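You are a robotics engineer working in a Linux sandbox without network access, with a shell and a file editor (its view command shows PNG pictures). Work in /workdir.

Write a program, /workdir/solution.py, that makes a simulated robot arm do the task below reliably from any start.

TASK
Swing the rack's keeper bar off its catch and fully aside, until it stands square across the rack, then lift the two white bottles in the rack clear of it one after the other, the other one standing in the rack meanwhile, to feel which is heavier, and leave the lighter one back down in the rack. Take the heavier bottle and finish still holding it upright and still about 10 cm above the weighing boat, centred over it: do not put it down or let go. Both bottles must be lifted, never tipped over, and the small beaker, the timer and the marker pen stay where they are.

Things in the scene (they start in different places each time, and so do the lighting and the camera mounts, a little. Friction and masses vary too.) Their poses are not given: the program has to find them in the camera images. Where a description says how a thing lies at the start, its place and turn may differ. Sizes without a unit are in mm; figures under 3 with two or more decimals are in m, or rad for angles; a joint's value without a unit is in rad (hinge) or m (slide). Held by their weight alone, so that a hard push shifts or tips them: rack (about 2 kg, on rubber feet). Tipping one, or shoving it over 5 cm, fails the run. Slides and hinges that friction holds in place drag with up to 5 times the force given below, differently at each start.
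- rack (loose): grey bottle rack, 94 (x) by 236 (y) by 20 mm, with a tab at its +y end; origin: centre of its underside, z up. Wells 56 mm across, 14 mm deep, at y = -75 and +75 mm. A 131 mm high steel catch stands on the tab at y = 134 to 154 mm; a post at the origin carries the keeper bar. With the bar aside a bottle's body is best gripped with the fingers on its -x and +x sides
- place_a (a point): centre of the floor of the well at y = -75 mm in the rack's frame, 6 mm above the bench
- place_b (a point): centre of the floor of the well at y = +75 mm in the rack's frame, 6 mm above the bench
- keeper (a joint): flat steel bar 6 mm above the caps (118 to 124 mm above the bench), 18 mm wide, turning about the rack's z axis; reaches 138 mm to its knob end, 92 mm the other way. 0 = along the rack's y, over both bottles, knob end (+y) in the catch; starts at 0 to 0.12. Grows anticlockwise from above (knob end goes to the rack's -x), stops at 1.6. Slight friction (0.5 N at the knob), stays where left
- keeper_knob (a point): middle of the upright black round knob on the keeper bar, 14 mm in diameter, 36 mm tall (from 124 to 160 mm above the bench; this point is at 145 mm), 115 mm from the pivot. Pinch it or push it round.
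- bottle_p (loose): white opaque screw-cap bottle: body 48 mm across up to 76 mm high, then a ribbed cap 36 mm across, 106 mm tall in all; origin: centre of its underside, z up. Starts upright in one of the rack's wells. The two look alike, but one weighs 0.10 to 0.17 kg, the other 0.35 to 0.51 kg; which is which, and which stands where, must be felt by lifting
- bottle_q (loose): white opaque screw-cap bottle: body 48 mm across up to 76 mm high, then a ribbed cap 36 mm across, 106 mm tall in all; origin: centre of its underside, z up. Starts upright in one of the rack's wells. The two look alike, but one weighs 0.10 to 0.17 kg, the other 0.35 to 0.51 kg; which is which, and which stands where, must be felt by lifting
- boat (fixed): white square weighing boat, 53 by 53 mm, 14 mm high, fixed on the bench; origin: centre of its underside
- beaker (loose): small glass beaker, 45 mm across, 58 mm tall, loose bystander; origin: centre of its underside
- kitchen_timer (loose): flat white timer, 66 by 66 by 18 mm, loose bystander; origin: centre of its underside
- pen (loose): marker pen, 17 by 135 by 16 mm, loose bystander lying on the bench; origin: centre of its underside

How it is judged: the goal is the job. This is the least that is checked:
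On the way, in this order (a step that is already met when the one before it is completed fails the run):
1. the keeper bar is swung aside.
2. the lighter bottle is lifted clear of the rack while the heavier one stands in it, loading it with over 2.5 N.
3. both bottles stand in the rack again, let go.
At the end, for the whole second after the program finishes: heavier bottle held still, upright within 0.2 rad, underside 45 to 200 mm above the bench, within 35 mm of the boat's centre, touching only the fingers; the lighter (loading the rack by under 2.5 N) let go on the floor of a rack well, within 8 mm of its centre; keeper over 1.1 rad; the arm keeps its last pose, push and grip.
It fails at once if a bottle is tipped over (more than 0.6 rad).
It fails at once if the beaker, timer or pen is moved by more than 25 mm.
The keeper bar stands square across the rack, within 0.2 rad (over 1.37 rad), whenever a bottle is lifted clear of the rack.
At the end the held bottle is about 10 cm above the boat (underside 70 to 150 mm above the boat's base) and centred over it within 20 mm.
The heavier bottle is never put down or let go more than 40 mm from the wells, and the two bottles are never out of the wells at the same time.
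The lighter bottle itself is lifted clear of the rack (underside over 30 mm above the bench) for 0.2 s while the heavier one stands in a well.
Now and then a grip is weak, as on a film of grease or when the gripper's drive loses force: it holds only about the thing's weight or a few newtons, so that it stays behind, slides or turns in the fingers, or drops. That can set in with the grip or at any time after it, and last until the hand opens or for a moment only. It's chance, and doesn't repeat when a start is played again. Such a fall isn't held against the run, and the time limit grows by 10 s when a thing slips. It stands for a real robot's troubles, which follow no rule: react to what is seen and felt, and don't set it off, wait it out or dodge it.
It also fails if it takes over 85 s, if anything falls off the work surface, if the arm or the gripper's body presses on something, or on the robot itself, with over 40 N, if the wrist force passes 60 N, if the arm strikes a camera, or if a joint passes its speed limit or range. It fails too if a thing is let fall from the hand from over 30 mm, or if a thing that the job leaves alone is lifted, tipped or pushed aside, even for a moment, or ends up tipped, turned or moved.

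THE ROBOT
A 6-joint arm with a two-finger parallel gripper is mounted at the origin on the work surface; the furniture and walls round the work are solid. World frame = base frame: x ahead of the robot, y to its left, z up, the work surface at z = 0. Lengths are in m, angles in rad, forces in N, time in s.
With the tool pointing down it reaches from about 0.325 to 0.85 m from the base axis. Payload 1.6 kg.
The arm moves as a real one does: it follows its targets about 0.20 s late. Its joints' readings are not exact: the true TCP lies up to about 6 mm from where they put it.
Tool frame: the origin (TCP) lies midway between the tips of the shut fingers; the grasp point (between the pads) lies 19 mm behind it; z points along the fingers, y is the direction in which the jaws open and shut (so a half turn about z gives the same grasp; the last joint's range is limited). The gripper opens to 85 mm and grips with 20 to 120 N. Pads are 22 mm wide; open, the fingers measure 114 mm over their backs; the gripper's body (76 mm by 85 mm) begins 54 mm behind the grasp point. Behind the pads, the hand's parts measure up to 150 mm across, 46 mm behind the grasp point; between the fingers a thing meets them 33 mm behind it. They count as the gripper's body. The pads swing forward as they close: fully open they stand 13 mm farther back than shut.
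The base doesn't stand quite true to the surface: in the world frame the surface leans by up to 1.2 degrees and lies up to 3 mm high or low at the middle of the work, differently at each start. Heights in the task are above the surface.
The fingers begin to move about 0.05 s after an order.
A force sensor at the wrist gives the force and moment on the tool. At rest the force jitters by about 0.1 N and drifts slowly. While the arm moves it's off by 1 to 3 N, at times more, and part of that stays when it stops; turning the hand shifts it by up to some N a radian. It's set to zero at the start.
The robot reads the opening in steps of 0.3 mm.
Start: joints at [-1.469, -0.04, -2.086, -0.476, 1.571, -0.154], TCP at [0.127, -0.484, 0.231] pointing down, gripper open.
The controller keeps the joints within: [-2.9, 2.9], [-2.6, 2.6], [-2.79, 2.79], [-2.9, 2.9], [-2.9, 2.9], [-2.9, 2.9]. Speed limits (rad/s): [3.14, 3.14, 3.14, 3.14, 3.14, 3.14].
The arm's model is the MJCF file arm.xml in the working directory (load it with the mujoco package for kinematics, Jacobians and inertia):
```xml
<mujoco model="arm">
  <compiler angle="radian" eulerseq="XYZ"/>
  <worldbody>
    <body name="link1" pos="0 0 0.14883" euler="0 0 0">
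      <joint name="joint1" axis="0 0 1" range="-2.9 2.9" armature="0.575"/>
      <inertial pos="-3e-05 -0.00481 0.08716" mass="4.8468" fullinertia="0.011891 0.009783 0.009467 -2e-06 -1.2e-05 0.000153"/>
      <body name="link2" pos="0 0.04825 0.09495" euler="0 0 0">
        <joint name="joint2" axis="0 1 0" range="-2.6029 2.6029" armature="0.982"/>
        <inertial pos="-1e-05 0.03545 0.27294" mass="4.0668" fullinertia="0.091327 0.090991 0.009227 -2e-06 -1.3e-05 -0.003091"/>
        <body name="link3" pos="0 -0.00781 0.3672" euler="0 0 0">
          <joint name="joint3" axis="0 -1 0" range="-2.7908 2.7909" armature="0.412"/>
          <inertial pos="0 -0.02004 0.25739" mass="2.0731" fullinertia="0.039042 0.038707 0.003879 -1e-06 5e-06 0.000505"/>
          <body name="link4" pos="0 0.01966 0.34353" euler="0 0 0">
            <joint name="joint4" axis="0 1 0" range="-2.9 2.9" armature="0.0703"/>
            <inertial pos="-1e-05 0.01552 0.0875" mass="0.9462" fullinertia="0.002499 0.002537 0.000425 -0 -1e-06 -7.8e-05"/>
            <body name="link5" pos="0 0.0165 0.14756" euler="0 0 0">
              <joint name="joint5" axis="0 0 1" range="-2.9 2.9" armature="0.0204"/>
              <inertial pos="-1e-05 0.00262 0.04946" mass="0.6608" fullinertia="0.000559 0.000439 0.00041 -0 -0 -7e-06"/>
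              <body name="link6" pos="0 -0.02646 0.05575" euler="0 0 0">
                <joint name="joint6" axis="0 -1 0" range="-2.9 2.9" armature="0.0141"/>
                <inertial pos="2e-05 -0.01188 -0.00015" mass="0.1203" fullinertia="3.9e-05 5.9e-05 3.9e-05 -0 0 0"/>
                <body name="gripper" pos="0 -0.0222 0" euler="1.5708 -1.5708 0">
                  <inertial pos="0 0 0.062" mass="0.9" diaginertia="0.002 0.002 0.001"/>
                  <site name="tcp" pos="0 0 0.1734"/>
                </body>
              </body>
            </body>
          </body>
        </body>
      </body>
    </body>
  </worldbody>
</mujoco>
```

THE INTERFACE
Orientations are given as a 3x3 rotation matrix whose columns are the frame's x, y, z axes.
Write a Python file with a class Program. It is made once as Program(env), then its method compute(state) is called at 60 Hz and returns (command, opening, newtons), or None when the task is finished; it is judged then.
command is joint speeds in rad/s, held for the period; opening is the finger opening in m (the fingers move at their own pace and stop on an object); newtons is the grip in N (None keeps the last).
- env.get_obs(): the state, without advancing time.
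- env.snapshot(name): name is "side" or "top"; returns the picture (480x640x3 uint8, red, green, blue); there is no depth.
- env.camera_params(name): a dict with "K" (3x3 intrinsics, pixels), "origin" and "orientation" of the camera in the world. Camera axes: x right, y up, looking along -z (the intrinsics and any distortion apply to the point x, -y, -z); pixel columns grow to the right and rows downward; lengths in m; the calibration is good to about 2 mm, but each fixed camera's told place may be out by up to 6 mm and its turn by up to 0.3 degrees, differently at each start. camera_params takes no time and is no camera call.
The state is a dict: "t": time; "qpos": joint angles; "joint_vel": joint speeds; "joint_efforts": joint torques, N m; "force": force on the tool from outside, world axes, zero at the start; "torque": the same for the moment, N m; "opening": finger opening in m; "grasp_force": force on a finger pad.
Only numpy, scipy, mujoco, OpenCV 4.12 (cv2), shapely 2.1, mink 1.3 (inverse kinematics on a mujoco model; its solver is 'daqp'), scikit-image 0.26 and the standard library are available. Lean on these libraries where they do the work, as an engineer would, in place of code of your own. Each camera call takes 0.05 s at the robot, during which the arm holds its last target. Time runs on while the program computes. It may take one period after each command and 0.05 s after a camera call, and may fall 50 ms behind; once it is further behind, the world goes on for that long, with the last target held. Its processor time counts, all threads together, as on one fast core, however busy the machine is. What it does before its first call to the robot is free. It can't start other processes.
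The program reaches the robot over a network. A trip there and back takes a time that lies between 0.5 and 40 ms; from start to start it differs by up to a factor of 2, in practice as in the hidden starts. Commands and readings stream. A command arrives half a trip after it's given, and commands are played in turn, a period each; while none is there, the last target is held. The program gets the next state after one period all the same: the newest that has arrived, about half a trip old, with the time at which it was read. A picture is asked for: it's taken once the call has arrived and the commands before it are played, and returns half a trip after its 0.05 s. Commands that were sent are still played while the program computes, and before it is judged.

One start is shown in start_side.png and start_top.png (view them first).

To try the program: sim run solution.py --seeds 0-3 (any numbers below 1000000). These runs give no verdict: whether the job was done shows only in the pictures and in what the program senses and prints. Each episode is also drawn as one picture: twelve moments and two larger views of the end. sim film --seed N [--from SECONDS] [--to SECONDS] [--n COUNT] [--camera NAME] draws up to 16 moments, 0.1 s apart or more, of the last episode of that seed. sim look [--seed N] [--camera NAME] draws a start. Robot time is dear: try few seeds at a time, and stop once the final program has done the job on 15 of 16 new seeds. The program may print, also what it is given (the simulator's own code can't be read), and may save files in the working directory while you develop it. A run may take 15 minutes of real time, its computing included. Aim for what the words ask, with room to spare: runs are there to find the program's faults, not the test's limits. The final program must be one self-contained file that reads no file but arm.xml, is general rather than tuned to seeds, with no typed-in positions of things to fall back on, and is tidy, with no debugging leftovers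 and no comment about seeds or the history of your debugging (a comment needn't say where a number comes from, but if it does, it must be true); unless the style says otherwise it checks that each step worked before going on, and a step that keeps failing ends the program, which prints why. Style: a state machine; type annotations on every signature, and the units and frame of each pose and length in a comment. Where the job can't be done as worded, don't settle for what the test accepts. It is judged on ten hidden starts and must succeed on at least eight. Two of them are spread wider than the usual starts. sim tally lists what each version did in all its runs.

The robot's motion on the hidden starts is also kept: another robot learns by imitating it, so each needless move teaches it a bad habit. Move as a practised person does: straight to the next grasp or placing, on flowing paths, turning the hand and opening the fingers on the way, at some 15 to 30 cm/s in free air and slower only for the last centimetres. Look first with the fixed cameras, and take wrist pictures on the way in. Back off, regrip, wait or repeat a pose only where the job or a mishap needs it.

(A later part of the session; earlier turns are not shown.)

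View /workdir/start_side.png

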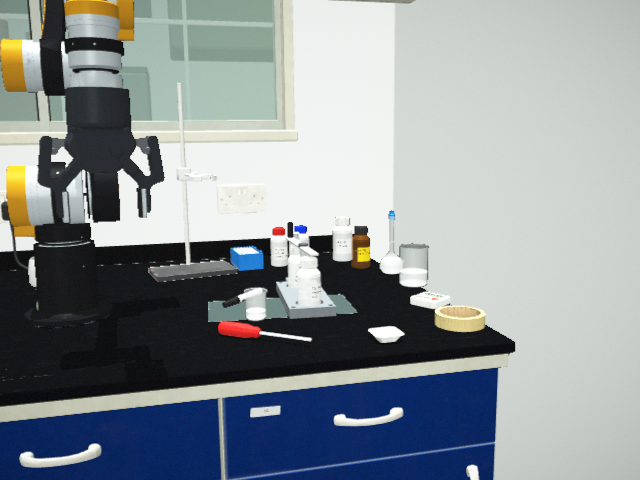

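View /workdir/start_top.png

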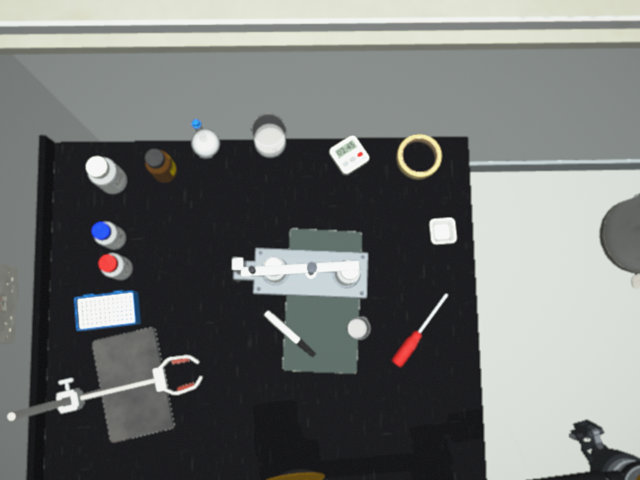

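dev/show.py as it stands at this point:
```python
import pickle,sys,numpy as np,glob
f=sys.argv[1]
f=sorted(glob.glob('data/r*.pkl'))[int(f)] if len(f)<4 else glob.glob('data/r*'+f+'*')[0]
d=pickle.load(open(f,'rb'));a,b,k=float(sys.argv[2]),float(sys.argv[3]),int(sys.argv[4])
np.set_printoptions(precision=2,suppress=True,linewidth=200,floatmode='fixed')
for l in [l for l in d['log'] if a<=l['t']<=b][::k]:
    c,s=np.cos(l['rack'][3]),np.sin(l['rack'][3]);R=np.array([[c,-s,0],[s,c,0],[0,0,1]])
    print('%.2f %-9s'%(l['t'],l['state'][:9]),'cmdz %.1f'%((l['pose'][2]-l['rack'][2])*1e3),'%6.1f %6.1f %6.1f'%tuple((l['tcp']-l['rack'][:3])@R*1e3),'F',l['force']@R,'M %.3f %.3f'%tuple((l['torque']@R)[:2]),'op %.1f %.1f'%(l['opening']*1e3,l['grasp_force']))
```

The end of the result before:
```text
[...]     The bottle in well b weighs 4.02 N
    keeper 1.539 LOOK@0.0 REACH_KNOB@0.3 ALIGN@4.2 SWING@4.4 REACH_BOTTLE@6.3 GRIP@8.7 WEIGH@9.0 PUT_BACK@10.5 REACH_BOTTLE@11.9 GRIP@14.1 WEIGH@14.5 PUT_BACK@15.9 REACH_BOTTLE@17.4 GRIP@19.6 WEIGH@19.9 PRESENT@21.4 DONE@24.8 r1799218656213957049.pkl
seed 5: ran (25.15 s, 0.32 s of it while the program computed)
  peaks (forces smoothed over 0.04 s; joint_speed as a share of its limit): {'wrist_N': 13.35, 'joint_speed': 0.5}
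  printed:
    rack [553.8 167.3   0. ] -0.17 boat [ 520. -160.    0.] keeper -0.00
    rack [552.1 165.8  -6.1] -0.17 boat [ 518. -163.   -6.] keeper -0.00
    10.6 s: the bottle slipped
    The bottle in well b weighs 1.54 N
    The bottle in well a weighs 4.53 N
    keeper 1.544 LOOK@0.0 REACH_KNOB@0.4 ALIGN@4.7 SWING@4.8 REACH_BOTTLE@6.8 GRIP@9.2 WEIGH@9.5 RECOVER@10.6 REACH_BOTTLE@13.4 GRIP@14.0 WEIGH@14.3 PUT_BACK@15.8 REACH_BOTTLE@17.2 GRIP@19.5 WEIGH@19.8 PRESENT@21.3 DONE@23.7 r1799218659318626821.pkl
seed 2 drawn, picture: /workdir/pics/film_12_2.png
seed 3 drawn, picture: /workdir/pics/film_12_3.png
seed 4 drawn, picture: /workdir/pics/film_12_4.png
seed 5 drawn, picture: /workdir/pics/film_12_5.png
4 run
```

View /workdir/pics/film_8_8.png

```bash
cd /workdir; python dev/show.py 58939022937 20.1 21.9 2; echo; python dev/show.py 58939022937 23.6 24.8 2; echo;  python dev/show.py 52312443253 9.2 10.1 2; echo; python dev/show.py 52312443253 23.4 24.3 2; echo; python dev/show.py 59318626821 10.1 13.4 3
```

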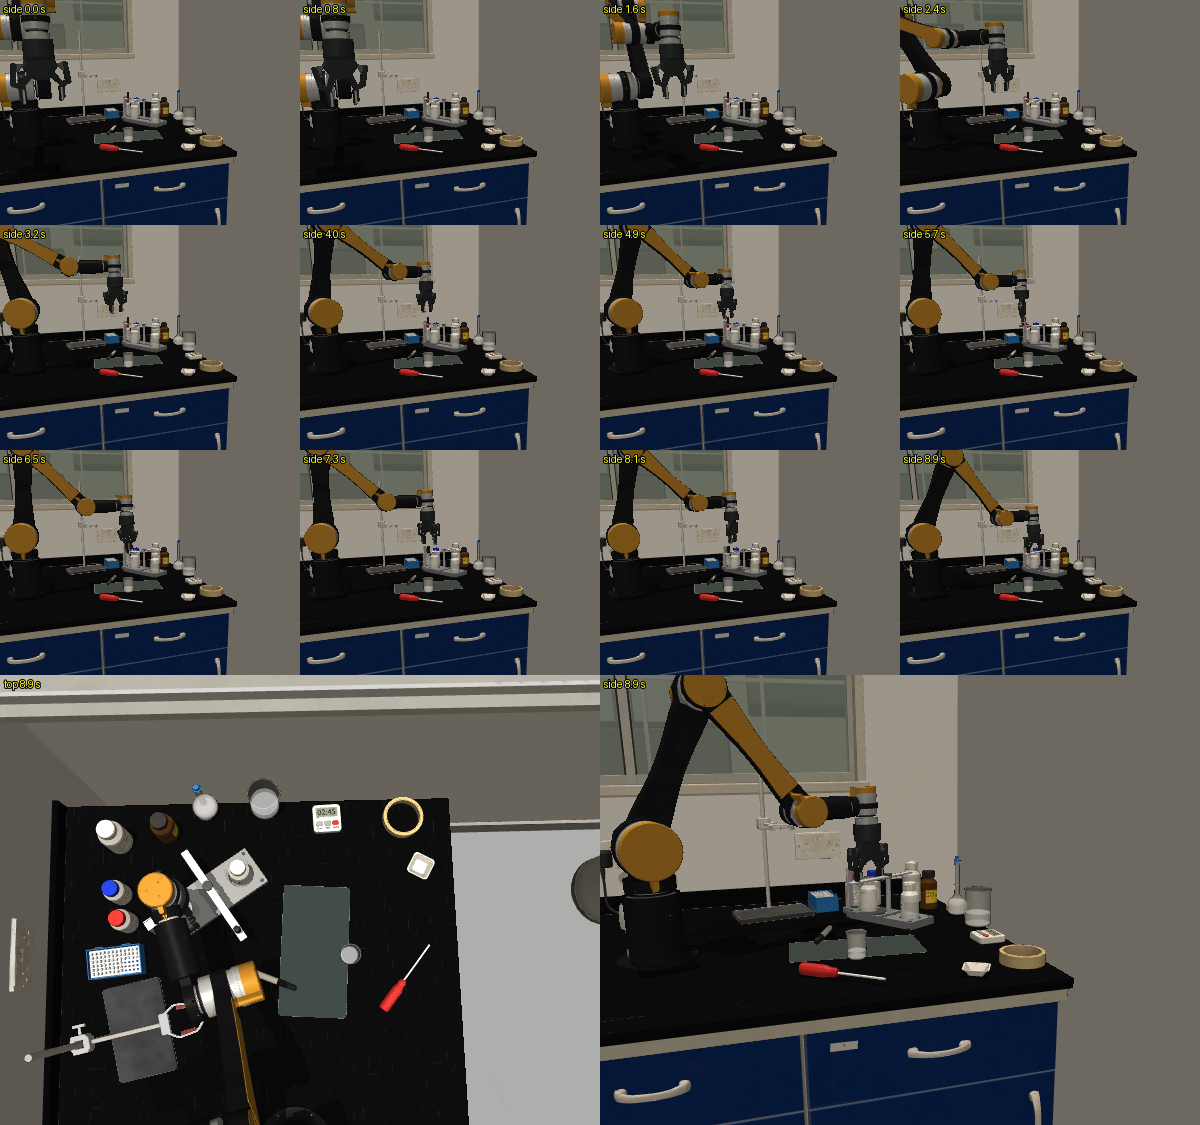

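```text
20.10 WEIGH     cmdz 65.0    0.6   75.0   65.1 F [-0.59 -0.75  1.93] M -0.029 0.149 op 46.9 27.4
20.13 WEIGH     cmdz 65.0    0.7   75.1   65.2 F [ 0.28 -0.47  1.80] M 0.048 -0.148 op 46.9 26.3
20.17 WEIGH     cmdz 65.0    0.7   75.1   65.2 F [ 0.30 -0.78  2.94] M 0.022 -0.150 op 46.9 26.4
20.20 WEIGH     cmdz 65.1    0.7   75.1   65.1 F [ 0.33 -0.56  2.94] M 0.021 -0.155 op 46.9 26.4
20.23 WEIGH     cmdz 65.4    0.7   75.1   65.1 F [ 0.42 -0.39  2.87] M 0.015 -0.152 op 46.9 26.4
20.27 WEIGH     cmdz 66.0    0.7   75.1   65.1 F [ 0.28 -0.56  2.75] M 0.022 -0.170 op 46.9 26.4
20.30 WEIGH     cmdz 67.0    0.7   75.1   65.2 F [ 0.25 -0.64  2.92] M 0.030 -0.149 op 46.9 26.4
20.33 WEIGH     cmdz 68.5    0.7   75.1   65.1 F [ 0.42 -0.57  2.97] M 0.032 -0.146 op 46.9 26.4
20.37 WEIGH     cmdz 70.5    0.7   75.0   65.1 F [ 0.55 -0.48  3.39] M 0.038 -0.264 op 46.9 26.4
20.40 WEIGH     cmdz 73.0    0.6   75.0   65.1 F [2.12 0.03 4.18] M 0.110 -0.519 op 46.9 26.5
20.43 WEIGH     cmdz 76.0    0.2   74.9   65.2 F [ 1.14 -0.27  1.65] M 0.065 -0.422 op 46.9 26.2
20.47 WEIGH     cmdz 79.4   -0.5   74.7   65.3 F [ 0.35 -0.48 -2.18] M 0.036 -0.173 op 46.9 25.9
20.50 WEIGH     cmdz 83.1   -1.3   74.5   65.6 F [-0.69 -0.56 -5.19] M -0.028 0.077 op 46.9 26.3
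20.53 WEIGH     cmdz 87.0   -1.8   74.4   66.7 F [-0.10 -0.54 -5.26] M 0.031 0.037 op 46.9 26.3
20.57 WEIGH     cmdz 90.7   -2.1   74.4   68.6 F [-0.19 -0.76 -5.00] M -0.007 0.018 op 46.9 26.3
20.60 WEIGH     cmdz 94.3   -2.4   74.3   70.9 F [-0.48 -0.41 -4.82] M 0.002 0.041 op 46.9 26.3
20.63 WEIGH     cmdz 97.5   -2.3   74.3   73.9 F [-0.75 -0.12 -4.44] M 0.024 0.058 op 46.9 26.3
20.67 WEIGH     cmdz 100.3   -2.0   74.4   77.4 F [-0.01 -0.36 -4.05] M 0.008 0.024 op 46.9 26.3
20.70 WEIGH     cmdz 102.6   -1.5   74.5   81.1 F [ 0.09  0.03 -4.17] M 0.015 0.009 op 46.9 26.3
20.73 WEIGH     cmdz 104.3   -1.2   74.6   84.9 F [-0.65 -0.68 -3.87] M -0.004 -0.010 op 46.9 26.3
20.77 WEIGH     cmdz 105.5   -0.8   74.7   88.6 F [-0.24 -0.34 -1.93] M -0.006 0.063 op 46.9 25.9
20.80 WEIGH     cmdz 106.3   -0.3   74.8   92.2 F [-0.00 -0.73 -1.76] M 0.004 -0.044 op 46.6 25.9
20.83 RECOVER   cmdz 106.6    0.0   74.9   95.4 F [-1.07 -0.81 -0.24] M 0.024 0.046 op 44.7 0.0
20.87 RECOVER   cmdz 106.6    0.3   75.0   98.2 F [-0.17 -1.49  0.28] M -0.006 0.006 op 39.6 0.0
20.90 RECOVER   cmdz 106.6    0.4   74.9  100.5 F [-3.88 -3.58  2.64] M -0.137 0.676 op 34.6 25.0
20.93 RECOVER   cmdz 106.6    0.2   75.1  102.0 F [-1.26 -0.81 -0.26] M -0.074 0.239 op 34.2 24.9
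20.97 RECOVER   cmdz 106.6    0.1   75.1  103.1 F [-0.40 -1.09 -1.07] M -0.059 0.081 op 33.9 25.0
21.00 RECOVER   cmdz 106.6    0.1   75.1  104.0 F [ 0.19 -0.44 -1.45] M 0.011 -0.073 op 33.9 25.0
21.03 RECOVER   cmdz 106.6    0.0   75.1  104.6 F [ 0.19 -0.11 -1.75] M 0.012 -0.066 op 33.9 25.0
21.07 RECOVER   cmdz 106.6   -0.0   75.1  105.0 F [-0.00  0.03 -1.83] M 0.020 -0.065 op 33.9 25.0
21.10 RECOVER   cmdz 106.6   -0.1   75.1  105.2 F [ 0.32 -0.01 -2.01] M 0.015 -0.080 op 33.6 25.0
21.13 RECOVER   cmdz 106.6   -0.1   75.1  105.4 F [ 0.03 -0.38 -1.96] M 0.014 -0.086 op 33.6 25.0
21.17 RECOVER   cmdz 106.6   -0.2   75.1  105.5 F [ 0.06 -0.38 -1.78] M 0.028 -0.074 op 33.6 25.0
21.20 RECOVER   cmdz 106.6   -0.2   75.1  105.6 F [-0.07 -0.42 -2.02] M 0.027 -0.077 op 33.6 25.0
21.23 RECOVER   cmdz 106.5   -0.2   75.1  105.7 F [-0.14 -0.20 -1.97] M 0.016 -0.079 op 33.6 25.0
21.27 RECOVER   cmdz 106.5   -0.2   75.1  105.8 F [-0.03 -0.43 -1.96] M 0.014 -0.058 op 33.6 25.0
21.30 RECOVER   cmdz 106.5   -0.1   75.0  105.8 F [-0.17 -0.17 -2.05] M 0.026 -0.061 op 33.6 25.0
21.33 RECOVER   cmdz 106.4   -0.1   75.0  105.9 F [-0.10 -0.23 -1.80] M 0.030 -0.045 op 33.6 25.0
21.37 RECOVER   cmdz 106.2   -0.1   75.0  105.9 F [-0.11 -0.32 -2.11] M 0.010 -0.057 op 33.6 25.0
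21.40 RECOVER   cmdz 105.9   -0.1   75.0  105.9 F [ 0.04 -0.30 -2.08] M 0.031 -0.051 op 33.6 25.0
21.43 RECOVER   cmdz 105.4   -0.1   75.0  105.9 F [ 0.03 -0.20 -2.07] M 0.037 -0.036 op 33.6 25.0
21.47 RECOVER   cmdz 104.9   -0.1   75.0  105.9 F [-0.07 -0.26 -2.09] M 0.048 -0.037 op 33.6 25.0
21.50 RECOVER   cmdz 104.2   -0.1   75.0  105.9 F [ 0.06 -0.16 -1.99] M 0.036 -0.055 op 33.6 25.0
21.53 RECOVER   cmdz 103.4   -0.1   75.0  105.9 F [ 0.02 -0.19 -1.96] M 0.032 -0.052 op 33.6 25.0
21.57 RECOVER   cmdz 102.5   -0.1   75.0  105.9 F [-0.16 -0.36 -2.37] M 0.053 -0.033 op 33.6 25.0
21.60 RECOVER   cmdz 101.5    0.2   75.1  106.1 F [-0.45 -0.26 -1.28] M 0.081 0.019 op 33.6 25.0
21.63 RECOVER   cmdz 100.5    0.5   75.2  106.2 F [-1.76 -0.80  1.21] M -0.003 0.292 op 33.6 24.8
21.67 RECOVER   cmdz 100.5    0.9   75.3  106.1 F [-1.99 -0.88  3.71] M -0.058 0.280 op 33.6 25.3
21.70 RECOVER   cmdz 106.1    1.3   75.4  105.8 F [-1.79 -1.11  4.23] M -0.026 0.297 op 33.6 26.4
21.73 RECOVER   cmdz 106.1    1.4   75.3  105.0 F [-0.40 -0.70  0.30] M -0.003 -0.006 op 37.1 0.0
21.77 RECOVER   cmdz 106.1    1.2   75.3  104.2 F [-0.44 -0.92 -0.84] M -0.007 0.020 op 41.8 0.0
21.80 RECOVER   cmdz 106.1    1.2   75.3  104.2 F [-0.26 -0.94  0.44] M 0.035 0.010 op 46.9 0.0
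21.83 RECOVER   cmdz 106.1    1.1   75.3  104.1 F [ 0.10 -1.20 -0.08] M -0.009 0.005 op 51.7 0.0
21.87 RECOVER   cmdz 106.1    0.7   75.2  103.7 F [ 0.05 -1.22 -0.03] M 0.012 -0.004 op 56.7 0.0
21.90 RECOVER   cmdz 106.1    0.3   75.1  103.5 F [-0.11 -1.28 -0.14] M 0.005 0.018 op 61.5 0.0

23.60 GRIP      cmdz 65.0    0.2   75.0   64.8 F [-0.68 -1.00  0.37] M -0.018 0.009 op 58.6 0.0
23.63 GRIP      cmdz 65.0    0.2   75.0   64.7 F [-0.56 -1.01  0.38] M 0.000 0.017 op 53.9 0.0
23.67 GRIP      cmdz 65.0    0.2   75.0   64.7 F [-0.61 -0.93  0.33] M 0.020 -0.001 op 48.8 0.0
23.70 WEIGH     cmdz 65.0    0.5   75.1   65.0 F [0.63 0.30 5.49] M 0.123 0.105 op 46.9 26.3
23.73 WEIGH     cmdz 65.0    0.5   75.1   65.0 F [-0.01 -0.55  4.39] M 0.050 0.071 op 46.9 26.1
23.77 WEIGH     cmdz 65.1    0.5   75.1   65.0 F [-0.71 -0.88  4.29] M 0.059 0.174 op 46.9 26.1
23.80 WEIGH     cmdz 65.3    0.5   75.1   65.0 F [-0.49 -0.79  4.10] M 0.050 0.157 op 46.9 26.1
23.83 WEIGH     cmdz 65.7    0.5   75.1   65.0 F [-0.50 -0.75  3.99] M 0.058 0.136 op 46.9 26.1
23.87 WEIGH     cmdz 66.5    0.5   75.1   64.9 F [ 0.76 -0.86  2.31] M 0.054 -0.191 op 46.9 26.0
23.90 WEIGH     cmdz 67.7    0.5   75.1   65.0 F [ 0.26 -0.85  1.84] M 0.058 -0.107 op 46.9 26.0
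23.93 WEIGH     cmdz 69.4    0.5   75.1   65.0 F [ 0.33 -0.90  1.78] M 0.059 -0.117 op 46.9 26.0
23.97 WEIGH     cmdz 71.7    0.3   75.0   64.8 F [ 0.34 -1.00  1.88] M 0.039 -0.145 op 47.2 14.7
24.00 WEIGH     cmdz 74.5    0.0   74.9   64.6 F [ 0.87 -0.81  1.07] M 0.059 -0.226 op 47.2 14.1
24.03 WEIGH     cmdz 77.7   -0.5   74.8   64.7 F [-0.10 -0.82 -1.54] M 0.019 -0.059 op 47.2 13.5
24.07 WEIGH     cmdz 81.3   -0.9   74.7   65.3 F [ 0.36 -0.91 -1.61] M 0.011 -0.085 op 47.2 12.9
24.10 RECOVER   cmdz 83.1   -1.2   74.5   66.5 F [ 0.63 -0.85 -1.30] M 0.011 -0.128 op 47.2 12.1
24.13 RECOVER   cmdz 83.1   -1.5   74.5   68.3 F [ 0.60 -0.77 -1.02] M 0.002 -0.092 op 47.2 11.1
24.17 RECOVER   cmdz 83.1   -1.6   74.5   70.5 F [ 0.26 -0.42 -1.32] M -0.007 -0.078 op 47.2 9.4
24.20 RECOVER   cmdz 83.1   -1.3   74.5   73.1 F [-0.84 -1.27  0.28] M -0.003 0.159 op 47.2 7.3
24.23 RECOVER   cmdz 83.1   -1.1   74.6   75.4 F [-0.89 -0.73  0.38] M -0.007 0.201 op 47.2 5.4
24.27 RECOVER   cmdz 83.1   -0.8   74.7   77.3 F [-1.29 -0.80 -0.49] M 0.002 0.197 op 46.9 7.7
24.30 RECOVER   cmdz 83.1   -0.5   74.7   78.8 F [ 2.90  0.23 -0.92] M 0.107 -0.579 op 43.1 3.1
24.33 RECOVER   cmdz 83.1   -0.4   74.8   79.9 F [-1.59 -1.61  3.97] M -0.034 0.175 op 38.7 2.0
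24.37 RECOVER   cmdz 83.1    0.0   74.6   80.9 F [-0.15 -1.31 -0.71] M 0.003 0.049 op 35.2 18.3
24.40 RECOVER   cmdz 83.1   -0.2   74.6   81.1 F [ 0.35 -1.14 -1.68] M 0.014 -0.090 op 35.2 18.2
24.43 RECOVER   cmdz 83.1   -0.4   74.6   81.3 F [ 0.17 -1.04 -1.67] M 0.010 -0.090 op 35.2 18.1
24.47 RECOVER   cmdz 83.1   -0.4   74.6   81.5 F [ 0.37 -1.19 -1.52] M 0.029 -0.084 op 35.2 18.0
24.50 RECOVER   cmdz 83.1   -0.3   74.6   81.7 F [ 0.19 -1.13 -1.58] M 0.011 -0.039 op 35.2 17.9
24.53 RECOVER   cmdz 83.1   -0.3   74.6   81.8 F [ 0.04 -1.12 -1.12] M 0.012 -0.009 op 35.2 14.2
24.57 RECOVER   cmdz 83.1   -0.2   74.7   82.0 F [ 0.12 -1.06 -1.00] M 0.005 0.024 op 35.2 13.3
24.60 RECOVER   cmdz 83.0   -0.2   74.7   82.1 F [ 0.01 -1.09 -0.96] M -0.002 0.033 op 35.2 13.0
24.63 RECOVER   cmdz 82.8   -0.2   74.8   82.2 F [-0.08 -1.10 -1.06] M -0.014 0.006 op 35.2 12.9
24.67 RECOVER   cmdz 82.5   -0.2   74.8   82.2 F [-0.04 -1.38 -0.97] M 0.004 0.043 op 35.2 12.9
24.70 RECOVER   cmdz 82.0   -0.1   74.8   82.3 F [ 0.10 -1.09 -1.13] M 0.005 0.075 op 35.2 12.9
24.73 RECOVER   cmdz 81.5   -0.1   74.8   82.3 F [-0.10 -1.27 -1.16] M 0.015 0.047 op 35.2 12.9
24.77 RECOVER   cmdz 80.8   -0.1   74.8   82.2 F [-0.15 -1.21 -1.01] M 0.003 0.059 op 35.2 12.9
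24.80 RECOVER   cmdz 80.0   -0.1   74.8   82.2 F [-0.05 -1.10 -1.04] M -0.002 0.062 op 35.2 12.9

9.21 WEIGH     cmdz 67.0    0.0   75.9   65.2 F [ 1.18 -0.04  0.85] M 0.068 -0.208 op 46.9 26.5
9.24 WEIGH     cmdz 68.5   -0.0   75.9   65.2 F [ 1.16 -0.03  0.80] M 0.067 -0.245 op 46.9 26.5
9.28 WEIGH     cmdz 70.5   -0.0   75.9   65.2 F [1.30 0.16 1.32] M 0.118 -0.286 op 46.9 26.5
9.31 WEIGH     cmdz 73.0   -0.2   75.8   65.1 F [1.57 0.21 2.14] M 0.124 -0.333 op 46.9 26.6
9.34 WEIGH     cmdz 76.0   -0.6   75.7   65.2 F [ 0.67 -0.10 -0.74] M 0.064 -0.248 op 46.9 26.4
9.38 WEIGH     cmdz 79.4   -1.3   75.5   65.4 F [-0.04 -0.47 -3.47] M -0.012 -0.083 op 46.9 26.0
9.41 WEIGH     cmdz 83.1   -1.7   75.4   66.3 F [ 0.63 -0.44 -3.13] M 0.004 -0.129 op 46.9 25.1
9.44 WEIGH     cmdz 87.0   -2.0   75.3   67.8 F [ 0.21 -0.36 -2.78] M -0.002 -0.104 op 46.9 23.3
9.47 WEIGH     cmdz 90.7   -2.2   75.3   69.7 F [ 0.28 -0.81 -2.59] M 0.024 -0.076 op 46.9 20.8
9.51 WEIGH     cmdz 94.3   -2.2   75.3   72.3 F [ 0.07 -0.35 -1.99] M 0.032 0.135 op 46.9 17.4
9.54 WEIGH     cmdz 97.5   -2.1   75.3   75.3 F [-0.47 -0.57 -1.43] M 0.004 0.156 op 46.9 13.0
9.57 RECOVER   cmdz 97.5   -1.9   75.4   78.6 F [-0.49 -0.72 -1.29] M 0.009 0.137 op 46.3 11.4
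9.61 RECOVER   cmdz 97.5   -1.3   75.2   82.2 F [ 0.16 -0.88 -0.12] M -0.019 -0.005 op 41.2 0.0
9.64 RECOVER   cmdz 97.5   -1.2   75.4   85.4 F [-1.44 -0.05 -0.38] M -0.001 0.283 op 36.1 0.7
9.68 RECOVER   cmdz 97.5   -1.2   75.5   88.1 F [ 0.42 -0.87 -1.78] M -0.006 -0.122 op 34.9 24.1
9.71 RECOVER   cmdz 97.5   -1.1   75.5   90.4 F [-0.08 -0.83 -1.62] M -0.021 -0.026 op 34.9 22.2
9.74 RECOVER   cmdz 97.5   -1.1   75.7   92.1 F [ 0.29 -0.90 -1.60] M -0.023 0.009 op 34.9 20.8
9.78 RECOVER   cmdz 97.5   -1.1   75.8   93.4 F [-0.03 -0.51 -1.71] M -0.017 -0.004 op 34.9 20.3
9.81 RECOVER   cmdz 97.5   -1.1   75.9   94.3 F [ 0.04 -0.56 -2.18] M -0.029 -0.003 op 34.9 21.4
9.84 RECOVER   cmdz 97.5   -1.2   76.0   94.9 F [ 0.00 -0.61 -2.25] M -0.013 0.002 op 34.9 21.7
9.88 RECOVER   cmdz 97.5   -1.1   76.0   95.4 F [-0.22 -0.61 -2.31] M 0.011 0.025 op 34.9 21.8
9.91 RECOVER   cmdz 97.5   -1.2   76.0   95.7 F [-0.16 -0.59 -2.06] M -0.014 0.050 op 34.9 21.8
9.94 RECOVER   cmdz 97.5   -1.2   76.1   96.0 F [-0.16 -0.58 -1.97] M -0.014 0.042 op 34.9 21.8
9.97 RECOVER   cmdz 97.5   -1.1   76.1   96.2 F [-0.32 -0.44 -2.35] M -0.019 0.075 op 34.6 21.8
10.01 RECOVER   cmdz 97.5   -1.0   76.1   96.4 F [-0.24 -0.60 -2.22] M -0.004 0.082 op 34.6 21.8
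10.04 RECOVER   cmdz 97.4   -1.0   76.1   96.5 F [-0.29 -0.23 -2.28] M -0.014 0.086 op 34.6 21.8
10.07 RECOVER   cmdz 97.3   -0.9   76.2   96.6 F [-0.16 -0.17 -2.36] M -0.012 0.107 op 34.6 21.8

23.41 WEIGH     cmdz 66.5    0.2   75.4   65.3 F [ 1.18 -0.22  2.09] M -0.012 -0.163 op 46.9 26.5
23.44 WEIGH     cmdz 67.7    0.2   75.4   65.3 F [ 1.43 -0.15  2.25] M 0.004 -0.162 op 46.9 26.5
23.48 WEIGH     cmdz 69.4    0.2   75.4   65.3 F [ 1.28 -0.07  2.22] M -0.009 -0.161 op 46.9 26.5
23.51 WEIGH     cmdz 71.7    0.1   75.4   65.2 F [ 2.68 -0.11  2.40] M 0.033 -0.427 op 46.9 26.7
23.54 WEIGH     cmdz 74.5   -0.3   75.4   65.2 F [2.15 0.05 0.56] M 0.057 -0.336 op 46.9 26.6
23.57 WEIGH     cmdz 77.7   -0.9   75.3   65.3 F [ 1.22 -0.18 -3.01] M 0.020 -0.157 op 46.9 26.3
23.61 WEIGH     cmdz 81.3   -1.5   75.2   65.8 F [ 1.00 -0.42 -3.34] M 0.010 -0.093 op 46.9 25.8
23.64 WEIGH     cmdz 85.0   -1.8   75.2   67.0 F [ 1.19 -0.04 -2.78] M 0.019 -0.146 op 46.9 24.4
23.68 WEIGH     cmdz 88.9   -2.2   75.1   68.6 F [ 0.26 -0.13 -2.72] M 0.003 -0.090 op 46.9 22.3
23.71 WEIGH     cmdz 92.6   -2.3   75.1   70.9 F [ 0.23 -0.50 -2.39] M -0.001 -0.020 op 46.9 19.4
23.74 WEIGH     cmdz 96.0   -2.2   75.2   73.7 F [-0.65 -0.23 -2.04] M -0.036 0.143 op 46.9 15.6
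23.77 WEIGH     cmdz 99.0   -2.1   75.5   76.8 F [-0.54 -0.37 -1.59] M 0.012 0.142 op 46.6 14.9
23.81 RECOVER   cmdz 100.3   -1.7   75.3   80.3 F [ 0.22 -0.22 -0.16] M -0.021 -0.019 op 43.4 0.1
23.84 RECOVER   cmdz 100.3   -1.5   75.4   83.7 F [-0.11  0.35 -0.27] M -0.024 0.036 op 38.0 0.0
23.88 RECOVER   cmdz 100.3   -1.5   75.7   86.9 F [ 0.10  0.12 -2.24] M -0.003 -0.158 op 34.9 25.8
23.91 RECOVER   cmdz 100.3   -1.6   75.6   89.6 F [ 0.23 -0.14 -3.98] M -0.031 0.015 op 34.9 26.3
23.94 RECOVER   cmdz 100.3   -1.8   75.6   91.8 F [ 0.24  0.20 -3.76] M -0.008 0.020 op 34.9 26.4
23.98 RECOVER   cmdz 100.3   -1.8   75.8   93.7 F [-0.04 -0.41 -3.86] M 0.003 0.003 op 34.9 26.4
24.01 RECOVER   cmdz 100.3   -1.7   76.0   95.1 F [ 0.52 -0.31 -3.87] M -0.012 -0.006 op 34.9 26.4
24.04 RECOVER   cmdz 100.3   -1.6   76.2   96.3 F [ 0.86 -0.22 -3.94] M -0.002 -0.004 op 34.9 26.4
24.07 RECOVER   cmdz 100.3   -1.5   76.4   97.1 F [ 0.70 -0.25 -4.51] M 0.022 -0.001 op 34.9 26.4
24.11 RECOVER   cmdz 100.3   -1.5   76.6   97.7 F [ 0.47 -0.25 -4.38] M 0.009 0.002 op 34.9 26.4
24.14 RECOVER   cmdz 100.3   -1.5   76.7   98.1 F [ 0.11  0.72 -4.64] M 0.123 0.033 op 34.9 26.3
24.18 RECOVER   cmdz 100.3   -1.4   76.7   98.5 F [ 0.32 -0.35 -4.56] M -0.010 0.007 op 34.9 26.4
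24.21 RECOVER   cmdz 100.3   -1.3   76.7   98.8 F [ 0.29 -0.32 -4.49] M 0.003 0.010 op 34.9 26.3
24.24 RECOVER   cmdz 100.3   -1.2   76.7   99.0 F [ 0.09 -0.09 -4.40] M 0.007 -0.005 op 34.9 26.3
24.27 RECOVER   cmdz 100.2   -1.2   76.8   99.2 F [-0.04  0.00 -4.61] M 0.008 -0.004 op 34.9 26.3

10.11 WEIGH     cmdz 100.3   -1.6   74.3   77.6 F [ 1.70  0.36 -1.26] M -0.004 -0.077 op 46.9 25.9
10.16 WEIGH     cmdz 103.5   -1.1   74.5   83.3 F [ 1.14  0.28 -1.10] M 0.004 -0.061 op 46.9 25.9
10.21 WEIGH     cmdz 105.5   -0.7   74.7   88.7 F [ 1.25  0.12 -0.64] M 0.022 -0.074 op 46.9 25.9
10.26 WEIGH     cmdz 106.6   -0.4   74.9   93.6 F [ 1.18 -0.48 -1.05] M 0.002 -0.051 op 46.9 25.9
10.31 WEIGH     cmdz 106.9   -0.2   75.0   97.7 F [ 1.32  0.22 -0.58] M -0.007 -0.091 op 46.9 25.9
10.36 WEIGH     cmdz 107.0   -0.1   75.0  100.7 F [ 1.08  0.14 -0.61] M -0.013 -0.065 op 46.9 25.9
10.41 WEIGH     cmdz 107.0   -0.1   75.0  102.9 F [ 1.03  0.22 -0.62] M 0.004 -0.057 op 46.9 25.9
10.46 WEIGH     cmdz 107.0   -0.2   75.0  104.3 F [ 0.83  0.50 -0.87] M 0.038 -0.053 op 46.9 25.9
10.51 WEIGH     cmdz 107.0   -0.3   75.0  105.1 F [ 1.00  0.55 -1.03] M 0.026 -0.058 op 46.9 25.9
10.56 WEIGH     cmdz 107.0   -0.3   74.9  105.5 F [ 0.80  0.76 -1.05] M 0.062 -0.013 op 46.9 25.7
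10.61 WEIGH     cmdz 107.0   -0.3   74.9  105.8 F [ 0.96  0.52 -1.39] M 0.024 -0.041 op 46.9 25.9
10.66 RECOVER   cmdz 107.0   -0.3   74.9  106.0 F [ 1.19  0.26 -1.18] M 0.002 -0.049 op 47.6 9.4
10.71 RECOVER   cmdz 107.0   -0.2   75.0  106.2 F [ 1.08  0.36 -0.50] M 0.014 -0.062 op 47.6 5.4
10.76 RECOVER   cmdz 107.0   -0.3   74.9  106.2 F [ 1.42  0.15 -0.87] M 0.012 -0.060 op 46.6 28.8
10.81 RECOVER   cmdz 107.0   -0.3   74.9  106.3 F [ 1.31  0.28 -1.06] M -0.001 -0.069 op 46.6 28.8
10.86 RECOVER   cmdz 107.0   -0.3   74.9  106.3 F [ 1.21  0.35 -1.21] M 0.002 -0.059 op 46.6 28.8
10.91 RECOVER   cmdz 107.0   -0.2   75.0  106.4 F [ 0.97  0.13 -1.08] M 0.005 -0.055 op 46.6 28.8
10.96 RECOVER   cmdz 107.0   -0.2   74.9  106.4 F [ 1.20  0.24 -0.81] M 0.007 -0.046 op 46.6 28.8
11.01 RECOVER   cmdz 107.0   -0.2   75.0  106.4 F [ 1.27  0.15 -1.11] M 0.020 -0.063 op 46.6 28.8
11.06 RECOVER   cmdz 107.0   -0.2   75.0  106.5 F [ 1.27  0.01 -0.97] M 0.015 -0.059 op 46.6 28.8
11.11 RECOVER   cmdz 106.9   -0.2   75.0  106.5 F [ 1.16  0.21 -0.98] M 0.020 -0.072 op 46.6 28.8
11.16 RECOVER   cmdz 106.7   -0.2   75.0  106.5 F [ 1.27  0.30 -1.09] M 0.024 -0.066 op 46.6 28.8
11.21 RECOVER   cmdz 106.3   -0.2   75.0  106.5 F [ 1.30  0.16 -1.03] M -0.004 -0.045 op 46.6 28.8
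11.26 RECOVER   cmdz 105.6   -0.2   75.0  106.5 F [ 1.26  0.21 -1.00] M 0.020 -0.071 op 46.6 28.8
11.31 RECOVER   cmdz 104.6   -0.2   75.0  106.5 F [ 1.24  0.11 -0.96] M 0.007 -0.072 op 46.6 28.8
11.36 RECOVER   cmdz 103.4   -0.1   75.0  106.5 F [ 1.22  0.26 -1.07] M -0.004 -0.069 op 46.6 28.8
11.41 RECOVER   cmdz 102.0    0.0   75.1  106.7 F [ 1.17  0.36 -0.71] M -0.004 -0.041 op 46.6 28.8
11.46 RECOVER   cmdz 100.5    0.4   75.3  106.6 F [ 1.04  0.18 -0.61] M 0.013 -0.064 op 46.6 28.8
11.51 RECOVER   cmdz 99.0    0.8   75.4  105.9 F [ 1.00  0.19 -0.93] M -0.005 -0.044 op 46.6 28.8
11.56 RECOVER   cmdz 97.5    1.0   75.6  104.9 F [ 1.31  0.33 -0.69] M 0.020 -0.064 op 46.6 28.8
11.61 RECOVER   cmdz 96.0    0.9   75.5  103.3 F [ 1.56  0.70 -0.54] M 0.017 -0.086 op 46.6 28.8
11.66 RECOVER   cmdz 94.5    0.7   75.4  101.5 F [ 0.98  0.20 -0.51] M 0.004 -0.052 op 46.6 28.8
11.71 RECOVER   cmdz 93.0    0.5   75.3   99.7 F [ 1.06  0.02 -0.65] M 0.030 -0.079 op 46.6 28.8
11.76 RECOVER   cmdz 91.5    0.4   75.2   97.9 F [ 0.45 -0.24 -1.16] M -0.010 -0.007 op 46.6 28.8
11.81 RECOVER   cmdz 90.0    0.3   75.2   96.3 F [ 0.53 -0.29 -1.23] M -0.011 -0.019 op 46.6 28.8
11.86 RECOVER   cmdz 88.5    0.1   75.1   94.6 F [ 0.75 -0.35 -0.94] M 0.001 -0.051 op 46.6 28.8
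11.91 RECOVER   cmdz 87.0    0.0   75.1   92.9 F [ 1.19 -0.28 -1.08] M -0.004 -0.060 op 46.6 28.8
11.96 RECOVER   cmdz 85.5    0.0   75.1   91.4 F [ 1.04  0.24 -0.98] M 0.013 -0.060 op 46.6 28.8
12.01 RECOVER   cmdz 84.0    0.0   75.0   89.8 F [ 1.32  0.41 -0.80] M 0.004 -0.087 op 46.6 28.8
12.06 RECOVER   cmdz 82.5   -0.0   75.0   88.2 F [ 1.34  0.39 -1.07] M -0.013 -0.064 op 46.6 28.8
12.11 RECOVER   cmdz 81.0   -0.0   75.0   86.7 F [ 1.75  0.18 -0.82] M -0.002 -0.065 op 46.6 28.8
12.16 RECOVER   cmdz 79.5    0.0   75.1   85.3 F [ 0.14 -0.42  2.24] M -0.036 0.081 op 46.6 29.2
12.21 RECOVER   cmdz 78.0   -0.2   75.0   83.6 F [ 0.25  0.10 -0.38] M 0.007 0.242 op 46.6 28.9
12.26 RECOVER   cmdz 76.5   -0.2   75.0   82.0 F [ 0.27  0.15 -0.45] M -0.011 0.175 op 46.6 28.9
12.31 RECOVER   cmdz 75.0   -0.3   75.0   80.5 F [-0.36  0.17 -0.63] M -0.011 0.291 op 46.6 28.9
12.36 RECOVER   cmdz 73.5   -0.2   74.9   79.0 F [-0.51  0.14 -0.67] M -0.005 0.311 op 46.6 28.9
12.41 RECOVER   cmdz 72.0   -0.2   74.9   77.5 F [-0.24  0.00 -0.38] M 0.016 0.314 op 46.6 28.9
12.46 RECOVER   cmdz 70.5   -0.2   75.0   76.0 F [-0.35  0.11 -0.73] M -0.017 0.380 op 46.6 28.9
12.51 RECOVER   cmdz 69.0   -0.2   75.0   74.5 F [-0.91  0.06 -0.57] M 0.008 0.416 op 46.6 28.9
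12.56 RECOVER   cmdz 67.7   -0.2   75.0   73.0 F [-1.27 -0.02 -0.64] M 0.012 0.458 op 46.6 28.9
12.61 RECOVER   cmdz 70.0    0.2   75.4   72.3 F [-7.72 -2.11 14.42] M -0.431 2.257 op 46.6 30.3
12.66 RECOVER   cmdz 72.5    0.5   75.5   71.4 F [ 1.75 -0.42  0.53] M -0.034 -0.095 op 50.1 0.0
12.71 RECOVER   cmdz 72.5    0.1   75.2   70.0 F [ 0.67 -0.34 -1.01] M -0.030 -0.053 op 57.4 0.0
12.76 RECOVER   cmdz 72.5   -0.1   75.3   70.0 F [ 1.00 -0.01  0.41] M -0.006 -0.023 op 64.7 0.0
12.81 RECOVER   cmdz 72.5   -0.1   75.2   70.0 F [1.21 0.07 0.71] M -0.008 -0.088 op 71.6 0.0
12.86 RECOVER   cmdz 72.5   -0.2   75.1   70.0 F [ 1.00 -0.24 -0.03] M -0.006 -0.047 op 73.9 0.0
12.91 RECOVER   cmdz 72.5   -0.4   75.1   70.2 F [ 0.93  0.44 -0.17] M 0.023 -0.041 op 73.9 0.0
12.96 RECOVER   cmdz 72.5   -0.4   75.0   70.5 F [1.14 0.05 0.04] M 0.020 -0.068 op 73.9 0.0
13.01 RECOVER   cmdz 72.5   -0.4   75.1   70.9 F [0.95 0.02 0.12] M 0.013 -0.080 op 73.9 0.0
13.06 RECOVER   cmdz 72.5   -0.4   75.0   71.1 F [1.20 0.13 0.05] M 0.009 -0.049 op 73.9 0.0
13.11 RECOVER   cmdz 72.5   -0.4   75.0   71.3 F [ 0.95 -0.02 -0.17] M -0.007 -0.052 op 73.9 0.0
13.16 RECOVER   cmdz 72.5   -0.4   75.0   71.5 F [ 1.07  0.06 -0.16] M -0.012 -0.030 op 73.9 0.0
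13.21 RECOVER   cmdz 72.5   -0.4   75.0   71.6 F [ 1.17  0.01 -0.28] M -0.026 -0.051 op 73.9 0.0
13.26 RECOVER   cmdz 72.5   -0.4   75.0   71.7 F [ 1.03 -0.05 -0.20] M -0.030 -0.062 op 73.9 0.0
13.31 RECOVER   cmdz 72.5   -0.4   75.0   71.8 F [ 1.27 -0.21 -0.23] M -0.015 -0.056 op 73.9 0.0
13.36 RECOVER   cmdz 72.5   -0.3   75.0   71.8 F [ 1.24 -0.16 -0.14] M -0.016 -0.036 op 73.9 0.0
```

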